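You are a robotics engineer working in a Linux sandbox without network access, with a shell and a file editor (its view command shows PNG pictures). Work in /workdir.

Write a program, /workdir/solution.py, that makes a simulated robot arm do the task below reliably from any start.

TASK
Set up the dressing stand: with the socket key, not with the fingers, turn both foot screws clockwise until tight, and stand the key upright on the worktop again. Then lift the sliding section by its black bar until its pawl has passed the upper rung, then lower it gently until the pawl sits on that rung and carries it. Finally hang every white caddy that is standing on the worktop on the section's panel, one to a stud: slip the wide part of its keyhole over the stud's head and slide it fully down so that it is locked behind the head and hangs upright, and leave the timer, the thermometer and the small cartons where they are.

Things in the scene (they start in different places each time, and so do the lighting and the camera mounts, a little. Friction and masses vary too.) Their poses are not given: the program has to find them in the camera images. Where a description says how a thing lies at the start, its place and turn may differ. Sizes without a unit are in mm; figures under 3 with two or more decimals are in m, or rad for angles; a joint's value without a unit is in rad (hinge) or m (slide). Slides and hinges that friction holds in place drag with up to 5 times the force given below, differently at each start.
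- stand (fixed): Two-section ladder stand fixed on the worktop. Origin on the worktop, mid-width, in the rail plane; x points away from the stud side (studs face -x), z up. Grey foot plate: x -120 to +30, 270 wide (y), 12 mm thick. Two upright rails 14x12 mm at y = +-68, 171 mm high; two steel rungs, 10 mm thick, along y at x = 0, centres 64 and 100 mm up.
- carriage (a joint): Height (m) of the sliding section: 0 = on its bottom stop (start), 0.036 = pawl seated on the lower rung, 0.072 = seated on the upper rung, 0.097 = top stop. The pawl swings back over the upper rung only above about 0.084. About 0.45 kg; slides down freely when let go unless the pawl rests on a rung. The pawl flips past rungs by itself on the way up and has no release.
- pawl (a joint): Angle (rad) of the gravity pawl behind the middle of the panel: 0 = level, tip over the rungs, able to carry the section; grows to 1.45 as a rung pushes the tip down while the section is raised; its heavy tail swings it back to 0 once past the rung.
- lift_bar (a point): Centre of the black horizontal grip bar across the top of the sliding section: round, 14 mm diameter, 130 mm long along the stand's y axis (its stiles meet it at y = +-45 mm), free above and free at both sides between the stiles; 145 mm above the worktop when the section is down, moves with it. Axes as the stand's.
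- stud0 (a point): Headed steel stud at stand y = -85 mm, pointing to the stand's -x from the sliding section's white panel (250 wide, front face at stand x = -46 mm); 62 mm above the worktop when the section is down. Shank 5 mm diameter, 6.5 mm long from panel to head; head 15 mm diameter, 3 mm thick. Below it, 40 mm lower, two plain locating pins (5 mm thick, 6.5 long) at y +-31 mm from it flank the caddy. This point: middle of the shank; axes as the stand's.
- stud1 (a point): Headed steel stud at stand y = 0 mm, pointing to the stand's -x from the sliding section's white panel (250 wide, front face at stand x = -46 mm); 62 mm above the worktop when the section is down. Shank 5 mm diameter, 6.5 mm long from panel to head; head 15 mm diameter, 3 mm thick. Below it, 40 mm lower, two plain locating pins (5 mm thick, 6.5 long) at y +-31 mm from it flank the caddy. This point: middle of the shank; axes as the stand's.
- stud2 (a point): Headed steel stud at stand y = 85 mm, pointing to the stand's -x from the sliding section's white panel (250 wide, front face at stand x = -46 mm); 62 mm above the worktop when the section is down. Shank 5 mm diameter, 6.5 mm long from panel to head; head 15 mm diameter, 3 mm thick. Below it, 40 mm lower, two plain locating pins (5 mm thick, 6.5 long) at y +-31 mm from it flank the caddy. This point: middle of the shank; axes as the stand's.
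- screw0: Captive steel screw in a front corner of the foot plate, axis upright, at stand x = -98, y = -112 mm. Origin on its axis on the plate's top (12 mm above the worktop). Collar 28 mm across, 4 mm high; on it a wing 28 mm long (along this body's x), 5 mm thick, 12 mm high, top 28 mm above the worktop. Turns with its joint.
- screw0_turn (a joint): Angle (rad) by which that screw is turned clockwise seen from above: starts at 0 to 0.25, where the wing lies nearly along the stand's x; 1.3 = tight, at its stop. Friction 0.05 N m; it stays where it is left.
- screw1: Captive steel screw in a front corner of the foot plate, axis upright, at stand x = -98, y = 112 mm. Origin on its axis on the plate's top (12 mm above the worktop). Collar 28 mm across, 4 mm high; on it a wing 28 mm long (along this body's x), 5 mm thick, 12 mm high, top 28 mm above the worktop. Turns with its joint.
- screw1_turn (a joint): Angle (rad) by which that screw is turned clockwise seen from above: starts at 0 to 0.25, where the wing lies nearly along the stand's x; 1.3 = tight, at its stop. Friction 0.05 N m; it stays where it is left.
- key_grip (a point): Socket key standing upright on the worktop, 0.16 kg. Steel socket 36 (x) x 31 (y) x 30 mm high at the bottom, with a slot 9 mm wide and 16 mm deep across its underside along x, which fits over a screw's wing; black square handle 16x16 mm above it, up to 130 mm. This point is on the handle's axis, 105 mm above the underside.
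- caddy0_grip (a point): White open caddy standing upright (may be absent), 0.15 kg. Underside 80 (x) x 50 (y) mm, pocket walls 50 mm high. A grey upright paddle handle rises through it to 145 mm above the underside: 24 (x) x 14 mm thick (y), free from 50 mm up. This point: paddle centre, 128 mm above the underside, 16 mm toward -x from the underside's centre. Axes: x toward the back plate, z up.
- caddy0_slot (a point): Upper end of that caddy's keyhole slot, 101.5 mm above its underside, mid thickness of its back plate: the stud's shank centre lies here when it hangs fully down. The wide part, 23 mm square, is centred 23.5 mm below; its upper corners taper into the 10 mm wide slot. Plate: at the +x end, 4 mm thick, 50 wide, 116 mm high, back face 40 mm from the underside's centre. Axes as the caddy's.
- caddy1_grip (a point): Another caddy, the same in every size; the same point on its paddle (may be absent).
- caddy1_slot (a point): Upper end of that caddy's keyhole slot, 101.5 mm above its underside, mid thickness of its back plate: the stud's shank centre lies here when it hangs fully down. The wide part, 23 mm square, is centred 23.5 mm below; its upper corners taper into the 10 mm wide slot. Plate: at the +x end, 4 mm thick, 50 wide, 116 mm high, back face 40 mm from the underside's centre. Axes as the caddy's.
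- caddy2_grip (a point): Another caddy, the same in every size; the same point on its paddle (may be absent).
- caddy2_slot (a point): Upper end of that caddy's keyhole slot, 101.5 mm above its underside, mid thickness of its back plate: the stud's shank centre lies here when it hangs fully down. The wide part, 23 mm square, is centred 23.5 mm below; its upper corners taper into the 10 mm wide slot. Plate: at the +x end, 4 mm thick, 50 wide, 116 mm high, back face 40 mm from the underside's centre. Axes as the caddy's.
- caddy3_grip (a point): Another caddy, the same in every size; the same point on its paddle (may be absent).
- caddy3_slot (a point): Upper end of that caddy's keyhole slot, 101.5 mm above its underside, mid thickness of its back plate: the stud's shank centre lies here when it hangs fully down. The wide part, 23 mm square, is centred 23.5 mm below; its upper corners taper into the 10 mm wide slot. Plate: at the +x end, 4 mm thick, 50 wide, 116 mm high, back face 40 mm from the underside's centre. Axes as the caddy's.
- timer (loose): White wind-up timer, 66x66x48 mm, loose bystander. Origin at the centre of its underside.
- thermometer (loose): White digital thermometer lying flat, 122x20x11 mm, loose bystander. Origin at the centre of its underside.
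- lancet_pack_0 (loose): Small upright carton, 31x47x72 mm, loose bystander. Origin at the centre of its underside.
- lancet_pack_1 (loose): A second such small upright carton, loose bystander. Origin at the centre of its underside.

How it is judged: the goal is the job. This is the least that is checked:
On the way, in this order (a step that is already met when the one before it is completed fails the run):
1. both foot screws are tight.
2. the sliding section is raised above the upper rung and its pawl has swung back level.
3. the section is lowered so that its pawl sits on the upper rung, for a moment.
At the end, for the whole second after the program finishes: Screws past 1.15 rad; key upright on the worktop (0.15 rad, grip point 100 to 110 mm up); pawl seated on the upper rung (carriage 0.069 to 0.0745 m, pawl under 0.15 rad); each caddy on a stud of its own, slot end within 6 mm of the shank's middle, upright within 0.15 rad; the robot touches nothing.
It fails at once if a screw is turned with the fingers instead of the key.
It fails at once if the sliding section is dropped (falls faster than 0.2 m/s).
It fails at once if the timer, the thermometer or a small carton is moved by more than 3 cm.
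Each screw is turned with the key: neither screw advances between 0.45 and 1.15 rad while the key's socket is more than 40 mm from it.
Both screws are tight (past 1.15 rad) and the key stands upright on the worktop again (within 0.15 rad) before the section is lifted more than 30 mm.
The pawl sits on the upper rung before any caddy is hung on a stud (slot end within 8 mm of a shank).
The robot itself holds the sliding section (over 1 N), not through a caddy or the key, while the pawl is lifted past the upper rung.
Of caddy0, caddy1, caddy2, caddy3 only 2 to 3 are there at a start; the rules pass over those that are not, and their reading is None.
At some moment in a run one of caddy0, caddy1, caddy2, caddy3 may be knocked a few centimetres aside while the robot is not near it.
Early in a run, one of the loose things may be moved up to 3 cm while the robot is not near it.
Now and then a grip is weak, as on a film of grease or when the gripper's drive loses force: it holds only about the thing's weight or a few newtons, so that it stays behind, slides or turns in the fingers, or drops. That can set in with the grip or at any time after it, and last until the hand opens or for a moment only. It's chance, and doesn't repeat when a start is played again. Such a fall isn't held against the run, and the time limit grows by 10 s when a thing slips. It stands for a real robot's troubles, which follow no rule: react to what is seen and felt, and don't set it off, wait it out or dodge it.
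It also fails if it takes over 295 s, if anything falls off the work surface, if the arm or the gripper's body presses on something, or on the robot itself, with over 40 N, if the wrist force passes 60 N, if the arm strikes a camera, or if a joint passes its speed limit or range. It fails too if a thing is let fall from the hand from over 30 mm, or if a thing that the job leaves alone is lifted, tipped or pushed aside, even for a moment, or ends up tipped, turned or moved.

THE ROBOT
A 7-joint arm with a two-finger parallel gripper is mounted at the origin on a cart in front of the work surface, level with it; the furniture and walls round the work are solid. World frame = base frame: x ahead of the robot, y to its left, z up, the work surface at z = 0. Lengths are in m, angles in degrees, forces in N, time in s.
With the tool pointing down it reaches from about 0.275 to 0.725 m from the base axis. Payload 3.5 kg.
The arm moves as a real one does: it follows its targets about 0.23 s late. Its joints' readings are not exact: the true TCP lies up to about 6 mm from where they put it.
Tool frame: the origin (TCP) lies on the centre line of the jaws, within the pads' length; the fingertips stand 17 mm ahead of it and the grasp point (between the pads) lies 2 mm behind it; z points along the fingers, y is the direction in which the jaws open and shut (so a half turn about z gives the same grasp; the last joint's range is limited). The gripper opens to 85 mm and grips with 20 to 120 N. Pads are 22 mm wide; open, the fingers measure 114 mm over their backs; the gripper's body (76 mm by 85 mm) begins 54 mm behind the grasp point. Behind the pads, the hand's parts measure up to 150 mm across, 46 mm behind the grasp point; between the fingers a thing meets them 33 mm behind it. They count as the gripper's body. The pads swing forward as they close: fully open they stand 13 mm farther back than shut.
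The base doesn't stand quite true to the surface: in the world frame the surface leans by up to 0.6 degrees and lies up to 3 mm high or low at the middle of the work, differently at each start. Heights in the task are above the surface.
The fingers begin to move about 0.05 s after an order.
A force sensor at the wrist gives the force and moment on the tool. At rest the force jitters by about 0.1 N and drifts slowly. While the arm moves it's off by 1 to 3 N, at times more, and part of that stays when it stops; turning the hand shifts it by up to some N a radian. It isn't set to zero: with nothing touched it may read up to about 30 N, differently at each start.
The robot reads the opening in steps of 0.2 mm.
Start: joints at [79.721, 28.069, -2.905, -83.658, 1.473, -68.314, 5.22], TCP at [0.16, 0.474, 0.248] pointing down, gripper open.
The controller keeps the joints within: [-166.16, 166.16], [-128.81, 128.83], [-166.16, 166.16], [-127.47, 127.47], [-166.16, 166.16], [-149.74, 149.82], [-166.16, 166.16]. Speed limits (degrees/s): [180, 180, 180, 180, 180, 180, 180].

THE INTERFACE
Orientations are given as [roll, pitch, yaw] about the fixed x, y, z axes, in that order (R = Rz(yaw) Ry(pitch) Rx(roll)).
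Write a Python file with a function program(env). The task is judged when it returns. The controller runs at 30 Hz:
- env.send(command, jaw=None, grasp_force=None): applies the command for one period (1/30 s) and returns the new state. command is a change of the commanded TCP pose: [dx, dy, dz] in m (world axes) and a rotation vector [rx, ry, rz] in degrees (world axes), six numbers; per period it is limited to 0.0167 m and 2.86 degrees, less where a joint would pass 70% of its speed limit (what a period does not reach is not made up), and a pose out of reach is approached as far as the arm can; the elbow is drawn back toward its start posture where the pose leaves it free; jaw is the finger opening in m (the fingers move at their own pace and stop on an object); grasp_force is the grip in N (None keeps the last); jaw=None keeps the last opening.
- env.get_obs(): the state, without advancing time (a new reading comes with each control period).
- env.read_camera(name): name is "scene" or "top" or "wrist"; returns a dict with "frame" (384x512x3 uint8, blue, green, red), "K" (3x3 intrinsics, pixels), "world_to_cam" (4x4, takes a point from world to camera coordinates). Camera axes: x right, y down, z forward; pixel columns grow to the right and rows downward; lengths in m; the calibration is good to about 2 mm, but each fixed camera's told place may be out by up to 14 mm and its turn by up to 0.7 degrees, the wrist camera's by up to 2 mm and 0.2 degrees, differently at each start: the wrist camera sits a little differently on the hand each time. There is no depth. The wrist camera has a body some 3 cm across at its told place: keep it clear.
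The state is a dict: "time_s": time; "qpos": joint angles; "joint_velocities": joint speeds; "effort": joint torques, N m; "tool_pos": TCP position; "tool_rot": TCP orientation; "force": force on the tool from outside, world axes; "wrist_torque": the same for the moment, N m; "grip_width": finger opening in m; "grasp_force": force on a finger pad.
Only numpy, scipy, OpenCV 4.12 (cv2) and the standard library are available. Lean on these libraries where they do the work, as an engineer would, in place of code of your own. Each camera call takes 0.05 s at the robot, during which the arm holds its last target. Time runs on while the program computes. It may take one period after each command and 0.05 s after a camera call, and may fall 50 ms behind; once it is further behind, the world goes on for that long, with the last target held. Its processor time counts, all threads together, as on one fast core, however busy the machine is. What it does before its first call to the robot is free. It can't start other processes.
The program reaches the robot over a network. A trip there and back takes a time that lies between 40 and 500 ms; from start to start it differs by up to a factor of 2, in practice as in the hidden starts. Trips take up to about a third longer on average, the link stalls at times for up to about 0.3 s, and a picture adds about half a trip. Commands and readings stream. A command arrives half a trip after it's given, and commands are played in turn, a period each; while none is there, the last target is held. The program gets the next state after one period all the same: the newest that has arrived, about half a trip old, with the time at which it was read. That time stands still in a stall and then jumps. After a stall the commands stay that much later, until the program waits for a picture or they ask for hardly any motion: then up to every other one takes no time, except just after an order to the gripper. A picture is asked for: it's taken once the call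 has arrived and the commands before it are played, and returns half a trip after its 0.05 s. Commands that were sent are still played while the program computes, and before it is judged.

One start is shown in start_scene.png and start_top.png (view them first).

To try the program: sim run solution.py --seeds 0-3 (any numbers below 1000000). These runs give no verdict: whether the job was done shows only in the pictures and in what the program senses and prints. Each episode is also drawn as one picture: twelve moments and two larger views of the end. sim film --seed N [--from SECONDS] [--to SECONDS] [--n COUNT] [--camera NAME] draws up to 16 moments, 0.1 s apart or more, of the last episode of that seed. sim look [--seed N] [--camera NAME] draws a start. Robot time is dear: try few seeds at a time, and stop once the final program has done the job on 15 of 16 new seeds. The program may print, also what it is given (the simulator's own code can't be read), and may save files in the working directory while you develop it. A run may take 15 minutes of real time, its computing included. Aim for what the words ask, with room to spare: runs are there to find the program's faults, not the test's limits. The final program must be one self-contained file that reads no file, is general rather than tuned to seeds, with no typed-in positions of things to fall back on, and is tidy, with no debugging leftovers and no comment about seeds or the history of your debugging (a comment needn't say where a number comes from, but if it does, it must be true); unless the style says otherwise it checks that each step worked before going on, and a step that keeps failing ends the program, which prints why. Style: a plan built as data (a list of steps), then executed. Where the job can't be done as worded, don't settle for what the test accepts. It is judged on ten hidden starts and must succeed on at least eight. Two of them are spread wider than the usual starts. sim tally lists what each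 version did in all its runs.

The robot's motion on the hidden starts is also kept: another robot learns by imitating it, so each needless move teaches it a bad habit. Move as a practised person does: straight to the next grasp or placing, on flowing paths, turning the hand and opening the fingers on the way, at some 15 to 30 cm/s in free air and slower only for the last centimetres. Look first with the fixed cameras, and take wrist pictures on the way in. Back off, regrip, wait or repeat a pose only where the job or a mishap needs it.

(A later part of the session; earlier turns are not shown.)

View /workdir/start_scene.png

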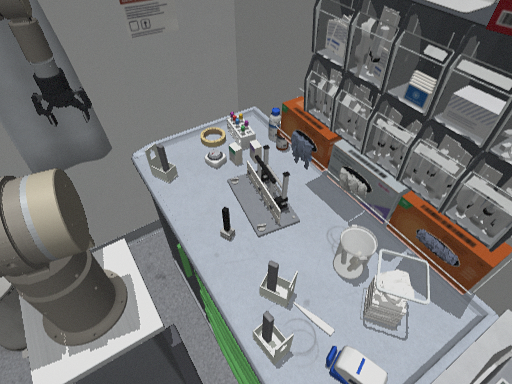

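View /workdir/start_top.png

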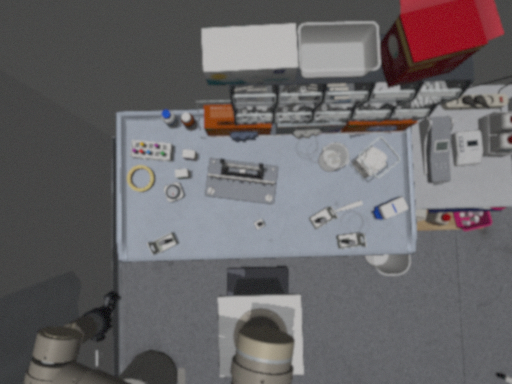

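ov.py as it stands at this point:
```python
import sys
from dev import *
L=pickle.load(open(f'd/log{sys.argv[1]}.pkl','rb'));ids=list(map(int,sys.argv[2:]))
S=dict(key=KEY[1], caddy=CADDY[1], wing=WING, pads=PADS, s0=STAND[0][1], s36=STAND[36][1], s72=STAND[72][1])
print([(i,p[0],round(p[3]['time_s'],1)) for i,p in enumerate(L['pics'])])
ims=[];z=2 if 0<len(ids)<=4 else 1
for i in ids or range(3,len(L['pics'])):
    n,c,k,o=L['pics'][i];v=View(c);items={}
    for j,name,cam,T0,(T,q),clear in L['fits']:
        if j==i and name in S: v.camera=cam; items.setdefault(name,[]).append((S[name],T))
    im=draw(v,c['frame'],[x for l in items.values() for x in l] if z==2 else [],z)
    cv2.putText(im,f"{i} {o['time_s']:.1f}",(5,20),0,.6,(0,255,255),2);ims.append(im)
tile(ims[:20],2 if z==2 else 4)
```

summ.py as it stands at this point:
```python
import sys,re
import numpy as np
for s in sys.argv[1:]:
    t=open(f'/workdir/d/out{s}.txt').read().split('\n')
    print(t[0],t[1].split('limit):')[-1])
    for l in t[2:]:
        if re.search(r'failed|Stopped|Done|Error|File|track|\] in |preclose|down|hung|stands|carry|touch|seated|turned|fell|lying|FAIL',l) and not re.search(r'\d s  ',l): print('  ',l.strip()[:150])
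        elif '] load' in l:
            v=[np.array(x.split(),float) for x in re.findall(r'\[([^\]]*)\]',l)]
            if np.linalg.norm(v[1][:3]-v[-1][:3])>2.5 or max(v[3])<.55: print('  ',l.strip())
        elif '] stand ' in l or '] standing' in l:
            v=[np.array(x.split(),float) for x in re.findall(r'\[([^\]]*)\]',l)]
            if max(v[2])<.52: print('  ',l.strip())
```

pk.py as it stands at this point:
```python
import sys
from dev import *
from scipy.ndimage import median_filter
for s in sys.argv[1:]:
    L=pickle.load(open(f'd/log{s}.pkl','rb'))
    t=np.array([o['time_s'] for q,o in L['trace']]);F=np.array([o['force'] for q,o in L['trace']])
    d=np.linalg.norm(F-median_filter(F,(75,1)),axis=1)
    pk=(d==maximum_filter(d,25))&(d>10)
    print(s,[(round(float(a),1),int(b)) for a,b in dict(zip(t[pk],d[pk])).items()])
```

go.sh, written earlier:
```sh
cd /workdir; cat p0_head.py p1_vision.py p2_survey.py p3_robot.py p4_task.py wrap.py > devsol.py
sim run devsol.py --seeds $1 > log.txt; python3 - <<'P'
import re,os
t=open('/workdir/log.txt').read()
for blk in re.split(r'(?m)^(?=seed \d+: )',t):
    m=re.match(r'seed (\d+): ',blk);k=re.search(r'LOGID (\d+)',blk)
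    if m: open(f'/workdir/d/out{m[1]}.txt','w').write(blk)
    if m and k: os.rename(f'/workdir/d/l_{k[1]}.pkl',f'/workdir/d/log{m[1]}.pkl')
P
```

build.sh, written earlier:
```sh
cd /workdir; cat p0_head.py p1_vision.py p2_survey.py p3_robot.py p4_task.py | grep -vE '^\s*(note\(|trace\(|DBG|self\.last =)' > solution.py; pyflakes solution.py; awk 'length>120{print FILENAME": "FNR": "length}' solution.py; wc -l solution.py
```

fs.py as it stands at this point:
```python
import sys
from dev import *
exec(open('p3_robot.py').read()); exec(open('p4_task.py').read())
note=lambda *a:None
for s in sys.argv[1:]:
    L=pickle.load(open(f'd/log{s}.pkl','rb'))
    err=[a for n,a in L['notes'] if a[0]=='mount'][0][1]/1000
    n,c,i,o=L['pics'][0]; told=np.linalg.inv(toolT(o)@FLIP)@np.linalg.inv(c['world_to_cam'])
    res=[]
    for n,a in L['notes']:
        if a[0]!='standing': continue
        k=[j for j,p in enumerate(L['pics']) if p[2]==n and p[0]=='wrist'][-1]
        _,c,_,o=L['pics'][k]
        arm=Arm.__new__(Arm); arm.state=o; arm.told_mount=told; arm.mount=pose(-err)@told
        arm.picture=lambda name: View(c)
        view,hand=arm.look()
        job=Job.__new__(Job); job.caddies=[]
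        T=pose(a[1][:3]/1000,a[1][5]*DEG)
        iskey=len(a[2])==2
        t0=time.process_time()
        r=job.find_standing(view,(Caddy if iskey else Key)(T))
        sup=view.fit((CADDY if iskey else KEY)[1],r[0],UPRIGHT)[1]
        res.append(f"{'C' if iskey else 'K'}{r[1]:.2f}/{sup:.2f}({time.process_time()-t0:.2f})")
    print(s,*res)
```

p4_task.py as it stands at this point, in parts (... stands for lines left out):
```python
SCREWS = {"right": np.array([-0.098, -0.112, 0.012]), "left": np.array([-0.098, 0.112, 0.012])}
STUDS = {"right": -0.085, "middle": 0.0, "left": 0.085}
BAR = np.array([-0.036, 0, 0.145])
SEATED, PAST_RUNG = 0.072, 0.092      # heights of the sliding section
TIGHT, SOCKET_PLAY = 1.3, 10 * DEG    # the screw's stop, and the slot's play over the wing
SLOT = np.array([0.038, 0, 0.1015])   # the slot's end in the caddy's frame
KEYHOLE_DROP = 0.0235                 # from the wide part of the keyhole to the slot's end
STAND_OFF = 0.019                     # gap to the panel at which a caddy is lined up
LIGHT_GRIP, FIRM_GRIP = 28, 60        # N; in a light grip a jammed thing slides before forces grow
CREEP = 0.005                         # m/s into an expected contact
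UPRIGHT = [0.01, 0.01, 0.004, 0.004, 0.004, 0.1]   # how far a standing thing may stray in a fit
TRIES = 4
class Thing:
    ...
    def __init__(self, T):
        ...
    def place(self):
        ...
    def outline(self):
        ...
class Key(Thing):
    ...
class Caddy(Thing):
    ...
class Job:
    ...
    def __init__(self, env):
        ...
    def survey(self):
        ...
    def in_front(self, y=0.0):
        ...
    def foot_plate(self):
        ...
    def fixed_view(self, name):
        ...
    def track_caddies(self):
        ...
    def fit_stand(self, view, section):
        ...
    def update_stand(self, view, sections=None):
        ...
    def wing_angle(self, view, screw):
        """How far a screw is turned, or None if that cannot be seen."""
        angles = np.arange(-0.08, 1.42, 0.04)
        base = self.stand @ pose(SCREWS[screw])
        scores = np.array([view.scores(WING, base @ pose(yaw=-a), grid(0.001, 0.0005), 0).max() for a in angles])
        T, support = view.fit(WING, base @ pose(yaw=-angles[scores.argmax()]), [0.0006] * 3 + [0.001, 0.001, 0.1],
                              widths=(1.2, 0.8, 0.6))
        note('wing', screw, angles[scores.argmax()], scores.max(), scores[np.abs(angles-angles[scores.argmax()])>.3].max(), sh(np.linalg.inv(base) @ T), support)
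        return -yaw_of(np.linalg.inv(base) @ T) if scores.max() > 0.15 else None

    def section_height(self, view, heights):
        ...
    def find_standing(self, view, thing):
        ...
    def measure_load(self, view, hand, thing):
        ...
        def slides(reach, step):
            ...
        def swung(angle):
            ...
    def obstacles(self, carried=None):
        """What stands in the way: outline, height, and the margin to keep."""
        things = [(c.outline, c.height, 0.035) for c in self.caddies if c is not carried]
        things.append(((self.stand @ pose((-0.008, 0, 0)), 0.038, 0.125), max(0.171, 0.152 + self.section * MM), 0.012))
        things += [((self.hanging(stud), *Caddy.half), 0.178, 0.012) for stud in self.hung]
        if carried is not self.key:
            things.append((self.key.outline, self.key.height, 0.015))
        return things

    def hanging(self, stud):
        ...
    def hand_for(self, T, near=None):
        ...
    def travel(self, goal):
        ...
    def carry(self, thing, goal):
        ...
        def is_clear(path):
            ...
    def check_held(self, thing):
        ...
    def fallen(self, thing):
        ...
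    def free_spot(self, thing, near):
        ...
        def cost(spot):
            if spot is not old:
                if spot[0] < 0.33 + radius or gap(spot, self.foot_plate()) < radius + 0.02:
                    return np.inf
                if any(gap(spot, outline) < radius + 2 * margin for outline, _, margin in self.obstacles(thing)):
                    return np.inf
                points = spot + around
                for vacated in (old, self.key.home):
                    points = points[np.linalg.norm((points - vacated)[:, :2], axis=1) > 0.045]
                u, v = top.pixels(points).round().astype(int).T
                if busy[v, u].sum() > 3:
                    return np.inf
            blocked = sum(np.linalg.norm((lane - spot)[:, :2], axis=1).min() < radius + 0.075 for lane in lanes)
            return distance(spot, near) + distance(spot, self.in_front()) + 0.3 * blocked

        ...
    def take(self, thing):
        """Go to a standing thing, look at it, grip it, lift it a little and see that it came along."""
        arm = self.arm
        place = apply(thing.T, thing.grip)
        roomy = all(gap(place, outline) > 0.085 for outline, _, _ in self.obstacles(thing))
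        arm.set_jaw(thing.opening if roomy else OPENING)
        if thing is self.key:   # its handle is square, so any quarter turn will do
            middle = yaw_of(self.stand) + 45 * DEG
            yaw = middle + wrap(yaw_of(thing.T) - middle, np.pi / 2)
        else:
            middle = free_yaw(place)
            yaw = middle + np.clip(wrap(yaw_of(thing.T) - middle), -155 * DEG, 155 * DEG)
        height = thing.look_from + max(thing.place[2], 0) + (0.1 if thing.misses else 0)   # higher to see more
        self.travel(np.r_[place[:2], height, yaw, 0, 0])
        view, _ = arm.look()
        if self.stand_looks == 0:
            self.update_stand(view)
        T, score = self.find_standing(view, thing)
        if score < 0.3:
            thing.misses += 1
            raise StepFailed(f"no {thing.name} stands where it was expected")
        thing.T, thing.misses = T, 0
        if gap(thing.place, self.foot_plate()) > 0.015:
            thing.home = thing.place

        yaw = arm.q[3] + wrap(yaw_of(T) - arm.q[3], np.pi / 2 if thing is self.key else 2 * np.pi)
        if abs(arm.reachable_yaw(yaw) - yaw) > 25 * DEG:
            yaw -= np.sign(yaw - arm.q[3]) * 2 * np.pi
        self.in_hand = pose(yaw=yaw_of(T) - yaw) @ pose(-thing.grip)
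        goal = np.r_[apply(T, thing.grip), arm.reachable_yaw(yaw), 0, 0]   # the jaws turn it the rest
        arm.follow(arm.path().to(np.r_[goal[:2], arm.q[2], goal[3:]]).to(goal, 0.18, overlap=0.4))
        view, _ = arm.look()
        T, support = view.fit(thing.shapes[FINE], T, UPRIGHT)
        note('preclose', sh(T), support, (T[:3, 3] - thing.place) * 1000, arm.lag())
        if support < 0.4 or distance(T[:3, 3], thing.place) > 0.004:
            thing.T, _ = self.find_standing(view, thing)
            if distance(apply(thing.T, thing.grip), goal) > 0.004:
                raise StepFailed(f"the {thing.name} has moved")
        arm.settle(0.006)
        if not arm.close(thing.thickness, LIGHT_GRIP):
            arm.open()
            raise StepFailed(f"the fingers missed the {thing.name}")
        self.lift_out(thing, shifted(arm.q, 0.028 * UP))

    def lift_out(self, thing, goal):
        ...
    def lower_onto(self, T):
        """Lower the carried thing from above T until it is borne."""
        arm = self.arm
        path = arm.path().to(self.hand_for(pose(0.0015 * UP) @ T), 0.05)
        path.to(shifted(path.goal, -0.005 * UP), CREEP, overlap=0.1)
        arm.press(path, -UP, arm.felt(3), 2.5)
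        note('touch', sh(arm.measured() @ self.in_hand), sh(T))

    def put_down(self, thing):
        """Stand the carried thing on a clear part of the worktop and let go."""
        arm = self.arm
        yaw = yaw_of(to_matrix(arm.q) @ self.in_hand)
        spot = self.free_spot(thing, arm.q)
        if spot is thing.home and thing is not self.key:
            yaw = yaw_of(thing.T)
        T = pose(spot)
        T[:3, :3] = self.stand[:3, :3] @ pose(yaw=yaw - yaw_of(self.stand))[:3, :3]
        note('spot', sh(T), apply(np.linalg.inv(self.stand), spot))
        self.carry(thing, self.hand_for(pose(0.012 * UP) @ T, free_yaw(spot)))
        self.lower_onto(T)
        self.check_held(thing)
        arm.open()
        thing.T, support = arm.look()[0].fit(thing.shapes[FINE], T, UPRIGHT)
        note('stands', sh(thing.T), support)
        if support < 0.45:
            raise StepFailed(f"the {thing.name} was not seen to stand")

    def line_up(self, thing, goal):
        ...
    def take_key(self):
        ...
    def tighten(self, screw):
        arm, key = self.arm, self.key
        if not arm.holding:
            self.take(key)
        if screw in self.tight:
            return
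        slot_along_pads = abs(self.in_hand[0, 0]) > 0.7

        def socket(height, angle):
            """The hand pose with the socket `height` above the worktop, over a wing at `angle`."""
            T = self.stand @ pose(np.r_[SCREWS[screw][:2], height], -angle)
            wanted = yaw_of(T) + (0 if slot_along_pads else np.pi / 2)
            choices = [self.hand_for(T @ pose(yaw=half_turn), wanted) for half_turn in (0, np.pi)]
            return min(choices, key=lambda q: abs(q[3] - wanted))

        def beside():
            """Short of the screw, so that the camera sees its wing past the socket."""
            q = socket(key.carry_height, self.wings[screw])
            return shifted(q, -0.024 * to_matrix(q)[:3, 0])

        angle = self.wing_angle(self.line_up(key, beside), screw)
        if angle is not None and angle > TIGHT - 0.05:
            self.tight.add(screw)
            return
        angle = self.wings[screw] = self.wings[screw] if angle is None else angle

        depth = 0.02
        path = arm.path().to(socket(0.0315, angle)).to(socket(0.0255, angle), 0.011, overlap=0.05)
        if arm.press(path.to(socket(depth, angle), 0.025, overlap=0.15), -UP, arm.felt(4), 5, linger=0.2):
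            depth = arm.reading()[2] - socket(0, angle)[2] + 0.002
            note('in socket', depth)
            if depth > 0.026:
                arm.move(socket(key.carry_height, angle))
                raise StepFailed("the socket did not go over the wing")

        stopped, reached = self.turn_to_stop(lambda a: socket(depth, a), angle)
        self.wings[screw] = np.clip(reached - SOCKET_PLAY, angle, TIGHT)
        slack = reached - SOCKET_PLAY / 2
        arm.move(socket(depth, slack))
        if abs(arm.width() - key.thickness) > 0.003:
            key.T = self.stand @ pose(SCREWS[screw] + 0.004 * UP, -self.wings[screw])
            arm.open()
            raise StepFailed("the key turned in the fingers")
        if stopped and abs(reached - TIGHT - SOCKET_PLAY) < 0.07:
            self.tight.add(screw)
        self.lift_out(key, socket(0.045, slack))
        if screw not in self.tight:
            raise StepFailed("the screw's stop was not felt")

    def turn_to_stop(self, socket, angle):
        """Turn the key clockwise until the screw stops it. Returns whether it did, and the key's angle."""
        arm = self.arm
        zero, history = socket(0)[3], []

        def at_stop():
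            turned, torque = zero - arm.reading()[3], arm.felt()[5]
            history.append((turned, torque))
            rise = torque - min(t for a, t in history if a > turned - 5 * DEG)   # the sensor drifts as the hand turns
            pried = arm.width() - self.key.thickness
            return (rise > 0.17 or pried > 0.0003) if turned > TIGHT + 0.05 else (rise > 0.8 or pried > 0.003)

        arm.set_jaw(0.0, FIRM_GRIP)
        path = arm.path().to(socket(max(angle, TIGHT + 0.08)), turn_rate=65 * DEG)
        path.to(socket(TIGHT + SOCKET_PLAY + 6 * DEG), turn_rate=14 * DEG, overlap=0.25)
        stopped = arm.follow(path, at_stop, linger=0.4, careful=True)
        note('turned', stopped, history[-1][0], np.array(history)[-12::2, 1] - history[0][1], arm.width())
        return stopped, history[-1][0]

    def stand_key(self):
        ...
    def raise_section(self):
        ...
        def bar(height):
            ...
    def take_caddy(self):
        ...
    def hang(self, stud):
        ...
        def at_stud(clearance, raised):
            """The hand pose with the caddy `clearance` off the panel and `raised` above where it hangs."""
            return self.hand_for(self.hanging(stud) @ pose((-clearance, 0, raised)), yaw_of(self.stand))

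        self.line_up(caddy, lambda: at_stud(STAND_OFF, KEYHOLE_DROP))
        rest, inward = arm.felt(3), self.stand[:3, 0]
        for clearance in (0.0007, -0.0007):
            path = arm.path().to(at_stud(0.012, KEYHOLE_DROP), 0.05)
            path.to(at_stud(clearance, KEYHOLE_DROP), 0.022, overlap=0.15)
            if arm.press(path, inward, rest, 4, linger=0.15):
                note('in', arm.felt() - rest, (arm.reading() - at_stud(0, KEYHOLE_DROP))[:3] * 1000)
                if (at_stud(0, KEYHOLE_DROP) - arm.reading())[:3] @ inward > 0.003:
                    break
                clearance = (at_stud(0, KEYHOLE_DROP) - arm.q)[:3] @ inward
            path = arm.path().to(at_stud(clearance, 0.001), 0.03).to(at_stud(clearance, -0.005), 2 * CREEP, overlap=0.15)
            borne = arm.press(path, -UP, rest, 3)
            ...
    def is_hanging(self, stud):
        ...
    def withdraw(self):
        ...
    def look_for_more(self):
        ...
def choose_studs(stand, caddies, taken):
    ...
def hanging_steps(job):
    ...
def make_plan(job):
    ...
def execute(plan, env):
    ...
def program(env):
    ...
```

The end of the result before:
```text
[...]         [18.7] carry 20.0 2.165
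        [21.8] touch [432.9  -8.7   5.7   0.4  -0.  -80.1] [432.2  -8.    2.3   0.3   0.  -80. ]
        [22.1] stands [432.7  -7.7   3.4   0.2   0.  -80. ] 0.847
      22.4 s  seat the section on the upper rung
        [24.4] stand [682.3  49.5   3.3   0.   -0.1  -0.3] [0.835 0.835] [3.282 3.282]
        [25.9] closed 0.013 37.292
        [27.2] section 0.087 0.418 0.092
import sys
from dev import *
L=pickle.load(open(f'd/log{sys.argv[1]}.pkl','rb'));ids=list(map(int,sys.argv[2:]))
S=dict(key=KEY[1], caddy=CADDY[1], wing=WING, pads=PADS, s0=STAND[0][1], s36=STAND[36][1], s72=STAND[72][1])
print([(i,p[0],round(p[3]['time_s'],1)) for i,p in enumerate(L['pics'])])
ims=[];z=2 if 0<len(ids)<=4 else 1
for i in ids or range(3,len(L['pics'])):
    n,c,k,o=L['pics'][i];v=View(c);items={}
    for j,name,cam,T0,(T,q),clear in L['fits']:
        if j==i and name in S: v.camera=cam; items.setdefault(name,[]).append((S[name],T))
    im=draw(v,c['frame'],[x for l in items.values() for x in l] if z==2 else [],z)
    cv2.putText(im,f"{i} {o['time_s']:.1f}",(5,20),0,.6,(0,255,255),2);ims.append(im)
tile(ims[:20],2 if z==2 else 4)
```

```bash
cd /workdir && python3 ov.py 14 6 7 8 9 && python3 - <<'P'
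import cv2
im=cv2.imread('/workdir/m.png'); h,w=768,1024
cv2.imwrite('/workdir/m.png',cv2.vconcat([cv2.hconcat([cv2.resize(im[r*h+250:r*h+650,c*w+330:c*w+780],None,fx=1.7,fy=1.7) for c in (0,1)]) for r in (0,1)]))
P
```

View /workdir/m.png

```text
[(0, 'wrist', 0.1), (1, 'scene', 0.3), (2, 'top', 0.5), (3, 'wrist', 3.7), (4, 'wrist', 4.8), (5, 'wrist', 5.7), (6, 'wrist', 7.0), (7, 'wrist', 11.7), (8, 'wrist', 13.6), (9, 'wrist', 15.8), (10, 'wrist', 20.5), (11, 'wrist', 22.6), (12, 'wrist', 24.5), (13, 'wrist', 27.3), (14, 'top', 29.2), (15, 'wrist', 30.9), (16, 'wrist', 31.9), (17, 'wrist', 32.9), (18, 'wrist', 34.7), (19, 'wrist', 37.6), (20, 'top', 37.8), (21, 'wrist', 39.9), (22, 'wrist', 40.9), (23, 'wrist', 41.9), (24, 'wrist', 44.3), (25, 'wrist', 47.1), (26, 'scene', 48.2), (27, 'top', 48.4)]
```

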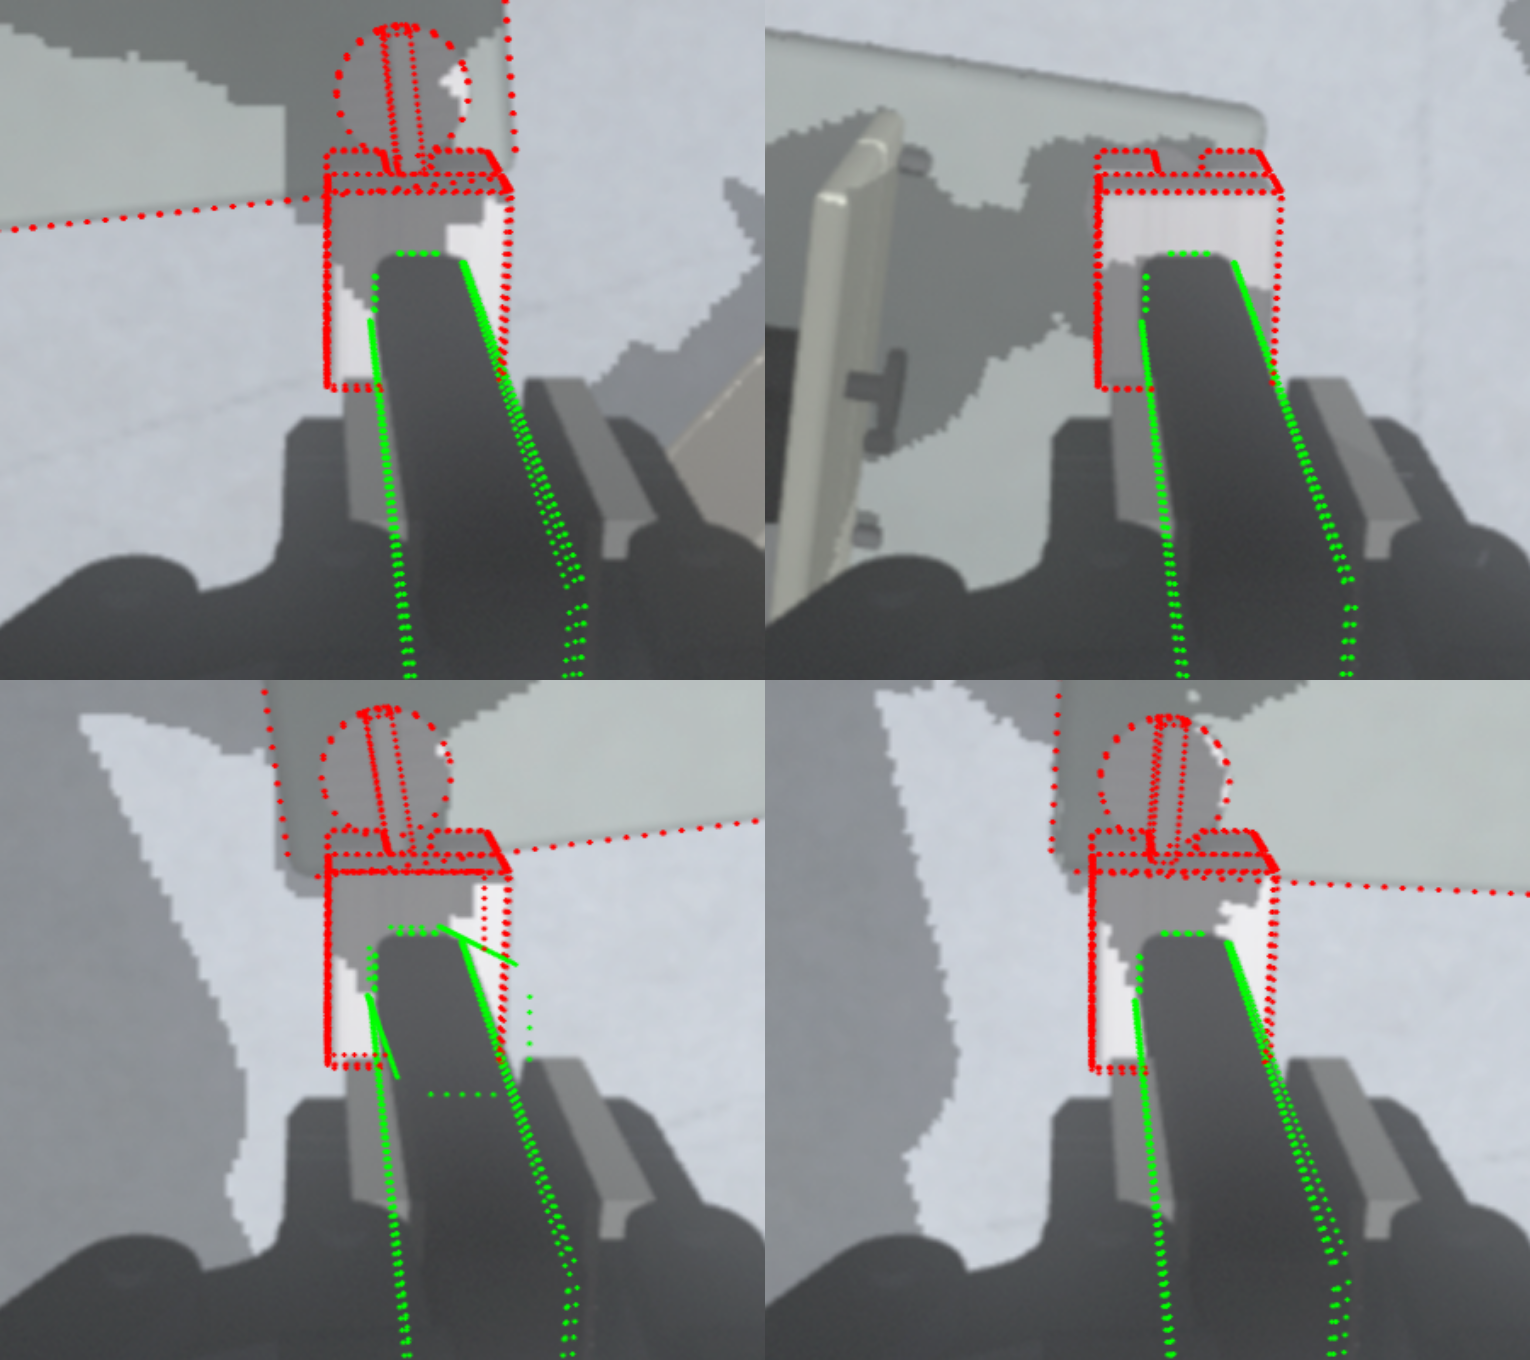

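```bash
cd /workdir && python3 - <<'P'
s=open('p4_task.py').read()
def rep(a,b,n=1):
    global s
    assert s.count(a)==n,(a,s.count(a))
    s=s.replace(a,b)
def between(a,b,new):
    global s
    i=s.index(a); j=s.index(b,i)
    s=s[:i]+new+s[j:]
rep("return -yaw_of(np.linalg.inv(base) @ T) if scores.max() > 0.15 else None","return np.clip(-yaw_of(np.linalg.inv(base) @ T), 0.03, TIGHT) if scores.max() > 0.15 else None")
rep("T, support = view.fit(WING, base @ pose(yaw=-angles[scores.argmax()]), [0.0006] * 3 + [0.001, 0.001, 0.1],\n                              widths","T, _ = view.fit(WING, base @ pose(yaw=-angles[scores.argmax()]), [0.0006] * 3 + [0.001, 0.001, 0.1],\n                        widths")
rep("sh(np.linalg.inv(base) @ T), support)","sh(np.linalg.inv(base) @ T))")
between("        depth = 0.02\n","        stopped, reached","        depth = self.fit_socket(socket, angle)\n")
rep('''    def turn_to_stop(self''','''    def fit_socket(self, socket, angle):
        """Lower the socket over a wing, feeling to either side if it lands on top. Returns its height."""
        arm, rest = self.arm, self.arm.felt(4)
        across = (self.stand @ pose(yaw=-angle))[:3, 1]
        for aside in (0, 0.0013, -0.0013):
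            over, entered, down = (shifted(socket(height, angle), aside * across) for height in (0.0315, 0.0255, 0.02))
            path = arm.path().to(over).to(entered, 0.011, overlap=0.05).to(down, 0.025, overlap=0.15)
            if not arm.press(path, -UP, rest, 5, linger=0.2):
                return 0.02
            height = arm.reading()[2] - socket(0, angle)[2] + 0.002
            note('in socket', height)
            if height < 0.026:
                return height
            arm.move(shifted(arm.q, 0.003 * UP))
            arm.wait(0.6, lambda: arm.felt()[2] < rest[2] + 2)
        raise StepFailed("the socket did not go over the wing")

    def turn_to_stop(self''')
# pre-close height
rep('''                raise StepFailed(f"the {thing.name} has moved")
''','''                raise StepFailed(f"the {thing.name} has moved")
            T = thing.T
        self.in_hand[2, 3] = apply(T, thing.grip)[2] - goal[2] - thing.grip[2]   # height shows best from close by
''')
rep("things = [(c.outline, c.height, 0.035) for","things = [(c.outline, c.height, 0.022) for")
rep("radius + 2 * margin for outline","radius + 3 * margin for outline")
between("        path = arm.path().to(self.hand_for(pose(0.0015 * UP)","        arm.press(path, -UP, arm.felt(3), 2.5)",'''        path = arm.path().to(self.hand_for(pose(0.003 * UP) @ T), 0.08)
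        path.to(shifted(path.goal, -0.007 * UP), CREEP, overlap=0.1)
''')
rep('''        self.carry(thing, self.hand_for(pose(0.012 * UP) @ T, free_yaw(spot)))
        self.lower_onto(T)
''','''        self.carry(thing, self.hand_for(pose(0.04 * UP) @ T, free_yaw(spot)))
        self.measure_load(*arm.look(), thing)
        self.lower_onto(T)
''')
rep("path.to(at_stud(clearance, KEYHOLE_DROP), 0.022, overlap=0.15)","path.to(at_stud(clearance, KEYHOLE_DROP), 0.022, overlap=0.15)")
rep("            path = arm.path().to(at_stud(clearance, 0.001), 0.03).to(at_stud(clearance, -0.005), 2 * CREEP, overlap=0.15)\n","            path = arm.path().to(at_stud(clearance, 0.0005), 0.03)\n            path.to(at_stud(clearance, -0.006), 2 * CREEP, overlap=0.15)\n")
open('p4_task.py','w').write(s)
P
bash build.sh; sed -n '/def take(self/,/def take_key/p' p4_task.py
```

```text
1359 solution.py
    def take(self, thing):
        """Go to a standing thing, look at it, grip it, lift it a little and see that it came along."""
        arm = self.arm
        place = apply(thing.T, thing.grip)
        roomy = all(gap(place, outline) > 0.085 for outline, _, _ in self.obstacles(thing))
        arm.set_jaw(thing.opening if roomy else OPENING)
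        if thing is self.key:   # its handle is square, so any quarter turn will do
            middle = yaw_of(self.stand) + 45 * DEG
            yaw = middle + wrap(yaw_of(thing.T) - middle, np.pi / 2)
        else:
            middle = free_yaw(place)
            yaw = middle + np.clip(wrap(yaw_of(thing.T) - middle), -155 * DEG, 155 * DEG)
        height = thing.look_from + max(thing.place[2], 0) + (0.1 if thing.misses else 0)   # higher to see more
        self.travel(np.r_[place[:2], height, yaw, 0, 0])
        view, _ = arm.look()
        if self.stand_looks == 0:
            self.update_stand(view)
        T, score = self.find_standing(view, thing)
        if score < 0.3:
            thing.misses += 1
            raise StepFailed(f"no {thing.name} stands where it was expected")
        thing.T, thing.misses = T, 0
        if gap(thing.place, self.foot_plate()) > 0.015:
            thing.home = thing.place

        yaw = arm.q[3] + wrap(yaw_of(T) - arm.q[3], np.pi / 2 if thing is self.key else 2 * np.pi)
        if abs(arm.reachable_yaw(yaw) - yaw) > 25 * DEG:
            yaw -= np.sign(yaw - arm.q[3]) * 2 * np.pi
        self.in_hand = pose(yaw=yaw_of(T) - yaw) @ pose(-thing.grip)
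        goal = np.r_[apply(T, thing.grip), arm.reachable_yaw(yaw), 0, 0]   # the jaws turn it the rest
        arm.follow(arm.path().to(np.r_[goal[:2], arm.q[2], goal[3:]]).to(goal, 0.18, overlap=0.4))
        view, _ = arm.look()
        T, support = view.fit(thing.shapes[FINE], T, UPRIGHT)
        note('preclose', sh(T), support, (T[:3, 3] - thing.place) * 1000, arm.lag())
        if support < 0.4 or distance(T[:3, 3], thing.place) > 0.004:
            thing.T, _ = self.find_standing(view, thing)
            if distance(apply(thing.T, thing.grip), goal) > 0.004:
                raise StepFailed(f"the {thing.name} has moved")
            T = thing.T
        self.in_hand[2, 3] = apply(T, thing.grip)[2] - goal[2] - thing.grip[2]   # height shows best from close by
        arm.settle(0.006)
        if not arm.close(thing.thickness, LIGHT_GRIP):
            arm.open()
            raise StepFailed(f"the fingers missed the {thing.name}")
        self.lift_out(thing, shifted(arm.q, 0.028 * UP))

    def lift_out(self, thing, goal):
        """Lift a thing straight off its support and see that it came along. If not, let it stand again."""
        arm = self.arm
        before = to_matrix(arm.q) @ self.in_hand
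        arm.move(goal)
        arm.wait(0.3, lambda: arm.measured()[2, 3] > goal[2] - 0.024)
        view, hand = arm.look()
        slip = self.measure_load(view, hand, thing)
        if slip > 0.007 or arm.lost_grip():
            thing.T = pose(before[:3, 3], yaw_of(before))
            if np.isfinite(slip) and not arm.lost_grip():
                self.lower_onto(thing.T)
            arm.open()
            raise StepFailed(f"the {thing.name} slipped in the fingers")

    def lower_onto(self, T):
        """Lower the carried thing from above T until it is borne."""
        arm = self.arm
        path = arm.path().to(self.hand_for(pose(0.003 * UP) @ T), 0.08)
        path.to(shifted(path.goal, -0.007 * UP), CREEP, overlap=0.1)
        arm.press(path, -UP, arm.felt(3), 2.5)
        note('touch', sh(arm.measured() @ self.in_hand), sh(T))

    def put_down(self, thing):
        """Stand the carried thing on a clear part of the worktop and let go."""
        arm = self.arm
        yaw = yaw_of(to_matrix(arm.q) @ self.in_hand)
        spot = self.free_spot(thing, arm.q)
        if spot is thing.home and thing is not self.key:
            yaw = yaw_of(thing.T)
        T = pose(spot)
        T[:3, :3] = self.stand[:3, :3] @ pose(yaw=yaw - yaw_of(self.stand))[:3, :3]
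        note('spot', sh(T), apply(np.linalg.inv(self.stand), spot))
        self.carry(thing, self.hand_for(pose(0.04 * UP) @ T, free_yaw(spot)))
        self.measure_load(*arm.look(), thing)
        self.lower_onto(T)
        self.check_held(thing)
        arm.open()
        thing.T, support = arm.look()[0].fit(thing.shapes[FINE], T, UPRIGHT)
        note('stands', sh(thing.T), support)
        if support < 0.45:
            raise StepFailed(f"the {thing.name} was not seen to stand")

    def line_up(self, thing, goal):
        """Carry a thing to goal(), and there measure both it and the stand. Returns the picture."""
        arm = self.arm
        for _ in range(2):
            self.carry(thing, goal())
            arm.settle(0.005)
            view, hand = arm.look()
            self.check_held(thing)
            slip = self.measure_load(view, hand, thing)
            if slip < 0.004:
                view.hide(thing.shapes[FINE].solids, hand @ self.in_hand)
                if not self.update_stand(view):
                    raise StepFailed("the stand is not where it was expected")
                return view
            if np.linalg.norm(self.in_hand[:3, 3] + self.in_hand[:3, :3] @ thing.grip) > 0.012:
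                break
        self.put_down(thing)
        raise StepFailed(f"the {thing.name} slipped in the fingers")

    # ---- the steps

    def take_key(self):
```

```bash
cd /workdir && python3 - <<'P'
s=open('p4_task.py').read()
def rep(a,b,n=1):
    global s
    assert s.count(a)==n,(a,s.count(a))
    s=s.replace(a,b)
def between(a,b,new):
    global s
    i=s.index(a); j=s.index(b,i)
    s=s[:i]+new+s[j:]
between("    def lower_onto(self, T):","        note('touch'",'''    def lower_onto(self, T, speed=0.08):
        """Lower the carried thing from above T until it is borne."""
        arm, above = self.arm, self.hand_for(pose(0.003 * UP) @ T)
        for force in (2.5, 5):   # a light touch well above T may be the sensor's error in motion
            path = arm.path().to(above, speed).to(shifted(above, -0.007 * UP), CREEP, overlap=0.1)
            arm.press(path, -UP, arm.felt(3), force)
            if arm.reading()[2] < above[2] + 0.004:
                break
            speed = 0.012
''')
rep('''        self.measure_load(*arm.look(), thing)
        self.lower_onto(T)
''','''        seen = np.isfinite(self.measure_load(*arm.look(), thing))
        self.check_held(thing)
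        self.lower_onto(T, 0.08 if seen else 0.012)
''')
open('p4_task.py','w').write(s)
P
bash build.sh; bash go.sh 16-19; python3 summ.py 16 17 18 19; python3 pk.py 16 17 18 19
```

```text
1363 solution.py
seed 16: ran (59.9 s, 0.99 s of it while the program computed)  {'wrist_N': 23.87, 'joint_speed': 0.54}
   [4.2] preclose [501.3  54.8   8.4  -0.3   0.1  82.2] 0.155 [1.952 3.025 1.916] 0.006
   failed: the key has moved
   [6.2] preclose [499.8  81.5   6.4  -0.2   0.1  83.2] 0.844 [-0.526  0.485 -0.665] 0.007
   [7.4] carry 4.0 1.308
   [13.2] turned 1.0 1.484 [0.111 0.092 0.088 0.08  0.081 0.226] 0.015
   [13.9] carry 0.0 1.284
   [19.4] turned 1.0 1.488 [0.204 0.205 0.191 0.195 0.19  0.245] 0.015
   [20.1] carry 27.0 1.905
   [24.0] touch [434.3   6.6   6.4  -0.3   0.   89.8] [434.3   7.1   5.7  -0.2   0.   90. ]
   [24.1] stands [434.8   6.6   6.3  -0.3   0.1  89.4] 0.887
   [30.8] seated 1.0 0.072 [ 2.871  0.32   3.265  0.132 -0.585  0.02 ]
   [33.5] preclose [ 455.5 -122.2    5.6   -0.4   -0.2   32.7] 0.903 [-0.213 -0.29   0.543] 0.007
   [34.5] carry 0.0 1.135
   [39.1] down 1.0 [-1.181 -0.029  4.982  0.01  -0.002  0.004] [-0.806 -0.176 -1.895]
   [39.5] hung [-3.4 -0.6 -0.6  0.4 -3.5 -0. ] 0.951
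   [42.7] preclose [533.6 219.8   4.3  -0.2  -0.2  69.5] 0.884 [-0.23   0.155  1.237] 0.005
   [43.7] carry 4.0 1.492
   [48.5] down 1.0 [-0.883  0.573  5.327  0.065 -0.024  0.005] [-0.718 -0.139 -2.298]
   [48.7] hung [-2.6 -0.3 -2.2  0.3 -2.6  0. ] 0.905
   [51.9] preclose [ 479.5 -271.2    6.2   -0.2   -0.5  -24.6] 0.885 [-0.258 -0.049  0.644] 0.006
   [52.9] carry 0.0 1.203
   [57.3] down 1.0 [-1.164  0.159  5.508  0.042 -0.042  0.003] [-0.727 -0.246 -2.643]
   [57.5] hung [-2.5 -0.5 -2.1  0.1 -2.7  0.1] 0.89
   Done.
seed 17: ran (51.19 s, 1.26 s of it while the program computed)  {'wrist_N': 20.23, 'joint_speed': 0.53}
   [4.0] preclose [ 461.4   61.4    5.4    0.3    0.5 -118.4] 0.882 [-0.376 -0.051  0.513] 0.007
   [5.3] carry 4.0 1.169
   [10.7] turned 1.0 1.484 [-0.844 -0.861 -0.888 -0.904 -0.893 -0.737] 0.015
   [11.4] carry 1.0 1.246
   [17.3] turned 1.0 1.486 [-0.781 -0.822 -0.827 -0.858 -0.871 -0.757] 0.015
   [18.1] carry 4.0 0.845
   [20.4] touch [465.2  13.5   6.9  -0.4   0.   99.3] [465.5  13.9   2.5  -0.4  -0.   99.3]
   [20.6] stands [465.4  14.    3.1  -0.7  -0.1  99.5] 0.895
   [26.9] seated 1.0 0.072 [ 2.116  1.307  5.02   0.244 -0.416  0.005]
   [32.0] preclose [435.4 227.    4.3  -0.7   0.1 165.6] 0.906 [ 0.042 -0.296  0.152] 0.006
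   [33.0] carry 1.0 2.661
   [38.6] down 1.0 [-1.185  0.292  7.338  0.019 -0.047 -0.004] [-0.803 -0.277 -1.472]
   [38.8] hung [-2.9 -0.4 -2.8  0.1 -2.5 -0. ] 0.79
   [38.8] track 0.032 0.551 [ 436.6 -275.9    2.4    0.     0.   -60. ] [ 376.6 -260.9    2.4    0.     0.   -60. ] 0.0
   [42.3] preclose [ 375.  -261.2    0.2    0.4   -0.1  -65.3] 0.873 [-0.    -0.262  1.125] 0.005
   [43.3] carry 0.0 1.565
   [47.9] down 1.0 [-1.12   0.127  4.883  0.064  0.008  0.041] [-0.847 -0.223 -2.33 ]
   [48.1] hung [-2.7 -0.7 -2.4 -0.1 -2.7  0.1] 0.845
   Done.
seed 18: ran (48.12 s, 1.51 s of it while the program computed)  {'wrist_N': 17.09, 'joint_speed': 0.54}
   [3.9] standing [ 423.8 -164.4    0.6   -0.2    0.3  114.1] [0.493 0.38 ] guess [ 422.5 -166.6    2.9    0.     0.   120. ]
   [5.2] preclose [ 423.7 -163.     4.    -0.4    0.4  113.8] 0.841 [-0.055  1.461  3.426] 0.006
   [6.5] carry 4.0 0.885
   [11.7] turned 1.0 1.491 [0.421 0.423 0.407 0.41  0.41  0.491] 0.015
   [12.4] carry 1.0 1.246
   [18.1] turned 1.0 1.478 [0.263 0.249 0.24  0.236 0.222 0.354] 0.015
   [18.8] carry 4.0 0.864
   [21.6] touch [414.3 -24.4   3.6  -0.4   0.   94.3] [414.7 -24.6   3.1  -0.4   0.1  94.4]
   [21.7] stands [415.4 -24.4   5.2  -0.5   0.   94.4] 0.816
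   [28.3] seated 1.0 0.072 [-7.78   2.413  3.774  0.483  1.527  0.033]
   [28.4] track 0.138 0.483 [ 446.5 -347.     2.9    0.     0.   -20. ] [ 421.5 -377.     2.9    0.     0.   -20. ] 0.0
   [31.1] preclose [531.  203.8   3.6   0.1  -0.9   9.4] 0.827 [ 0.06  -0.962  0.972] 0.006
   [32.0] carry 0.0 1.074
   [35.9] down 1.0 [-1.199  0.282  6.248  0.061  0.035  0.009] [-0.883 -0.155 -0.164]
   [36.1] hung [-2.5 -0.4 -0.1  0.2 -3.   0. ] 0.777
   [39.6] preclose [ 418.9 -387.7    1.9    0.2   -0.9  -24.6] 0.868 [0.334 0.836 0.353] 0.007
   [40.5] carry 0.0 1.519
   [45.0] down 1.0 [-1.873  0.476  7.266  0.106  0.022  0.017] [-0.81  -0.31   0.011]
   [45.1] hung [-2.3 -1.   0.7  0.2 -2.9  0.1] 0.831
   Done.
seed 19: ran (49.88 s, 1.88 s of it while the program computed)  {'wrist_N': 20.51, 'joint_speed': 0.54}
   [4.8] preclose [521.8   3.5   3.6   0.2   0.    4.8] 0.89 [-0.924  0.545 -0.901] 0.006
   [6.1] carry 0.0 0.756
   [9.1] in socket 0.024
   [11.1] turned 1.0 1.474 [-0.161 -0.173 -0.175 -0.189 -0.2   -0.116] 0.015
   [11.8] load [  -0.5   -0.6 -108.    -0.2   -1.7   -0.1] [0.605 0.59  0.595 0.614] [0.767 0.767 0.789 0.824] was [   0.2    0.4 -102.7   -0.2   -0.1   -0.1]
   [11.8] carry 1.0 1.244
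   [13.7] load [  -0.2    0.3 -105.5   -0.2   -1.    -0.1] [0.691 0.657] [0.876 0.855] was [  -0.5   -0.6 -108.    -0.2   -1.7   -0.1]
   [17.5] turned 1.0 1.483 [-0.071 -0.085 -0.077 -0.082 -0.095  0.005] 0.015
   [18.3] carry 4.0 0.861
   [20.8] touch [499.2  -7.    3.8   0.4   0.  -82.6] [499.1  -6.9   0.1   0.3   0.  -82.6]
   [21.0] stands [500.   -6.9   3.4   0.9   0.3 -82.7] 0.886
   [27.4] seated 1.0 0.072 [0.033 5.801 4.092 1.082 0.003 0.014]
   [27.6] track 0.231 0.465 [ 445.4 -238.3    4.1    0.     0.    52. ] [ 415.4 -248.3    4.1    0.     0.    52. ] 0.0
   [31.4] preclose [ 406.4 -252.6   -1.    -0.4   -0.8   48.5] 0.931 [0.965 0.762 2.459] 0.004
   [32.4] carry 0.0 1.398
   [37.0] down 1.0 [-1.328  0.395  5.429  0.068 -0.012  0.038] [-0.758 -0.305 -0.991]
   [37.2] hung [-2.6 -0.3 -0.1  0.5 -2.9  0.2] 0.903
   [39.7] standing [488.8 269.9   3.8   0.1  -0.3   8.4] [0.469] guess [489.5 262.7   4.1   0.    0.    6. ]
   [39.7] standing [488.8 269.9   3.8   0.1  -0.3   8.4] [0.469] guess [489.5 262.7   4.1   0.    0.    6. ]
   [40.9] preclose [488.3 269.2   2.6   0.4  -0.9   8.9] 0.921 [-0.483 -0.654 -1.241] 0.005
   [41.9] carry 0.0 1.309
   [46.4] down 1.0 [-1.022  0.409  4.809  0.03   0.007  0.014] [-0.84  -0.159 -1.162]
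   [46.6] hung [-2.6 -0.6 -0.5  0.3 -2.9 -0.1] 0.898
   Done.
16 [(24.1, 17), (31.0, 10), (34.3, 12), (39.4, 25), (48.7, 15), (52.7, 13), (57.5, 16)]
17 [(20.5, 21), (27.0, 13), (38.7, 19), (42.9, 11), (48.0, 11)]
18 [(21.7, 18), (25.3, 12), (31.7, 11), (36.0, 14), (40.3, 11), (45.1, 17)]
19 [(9.3, 23), (20.9, 21), (24.3, 12), (27.6, 11), (37.2, 16), (46.5, 14)]
```

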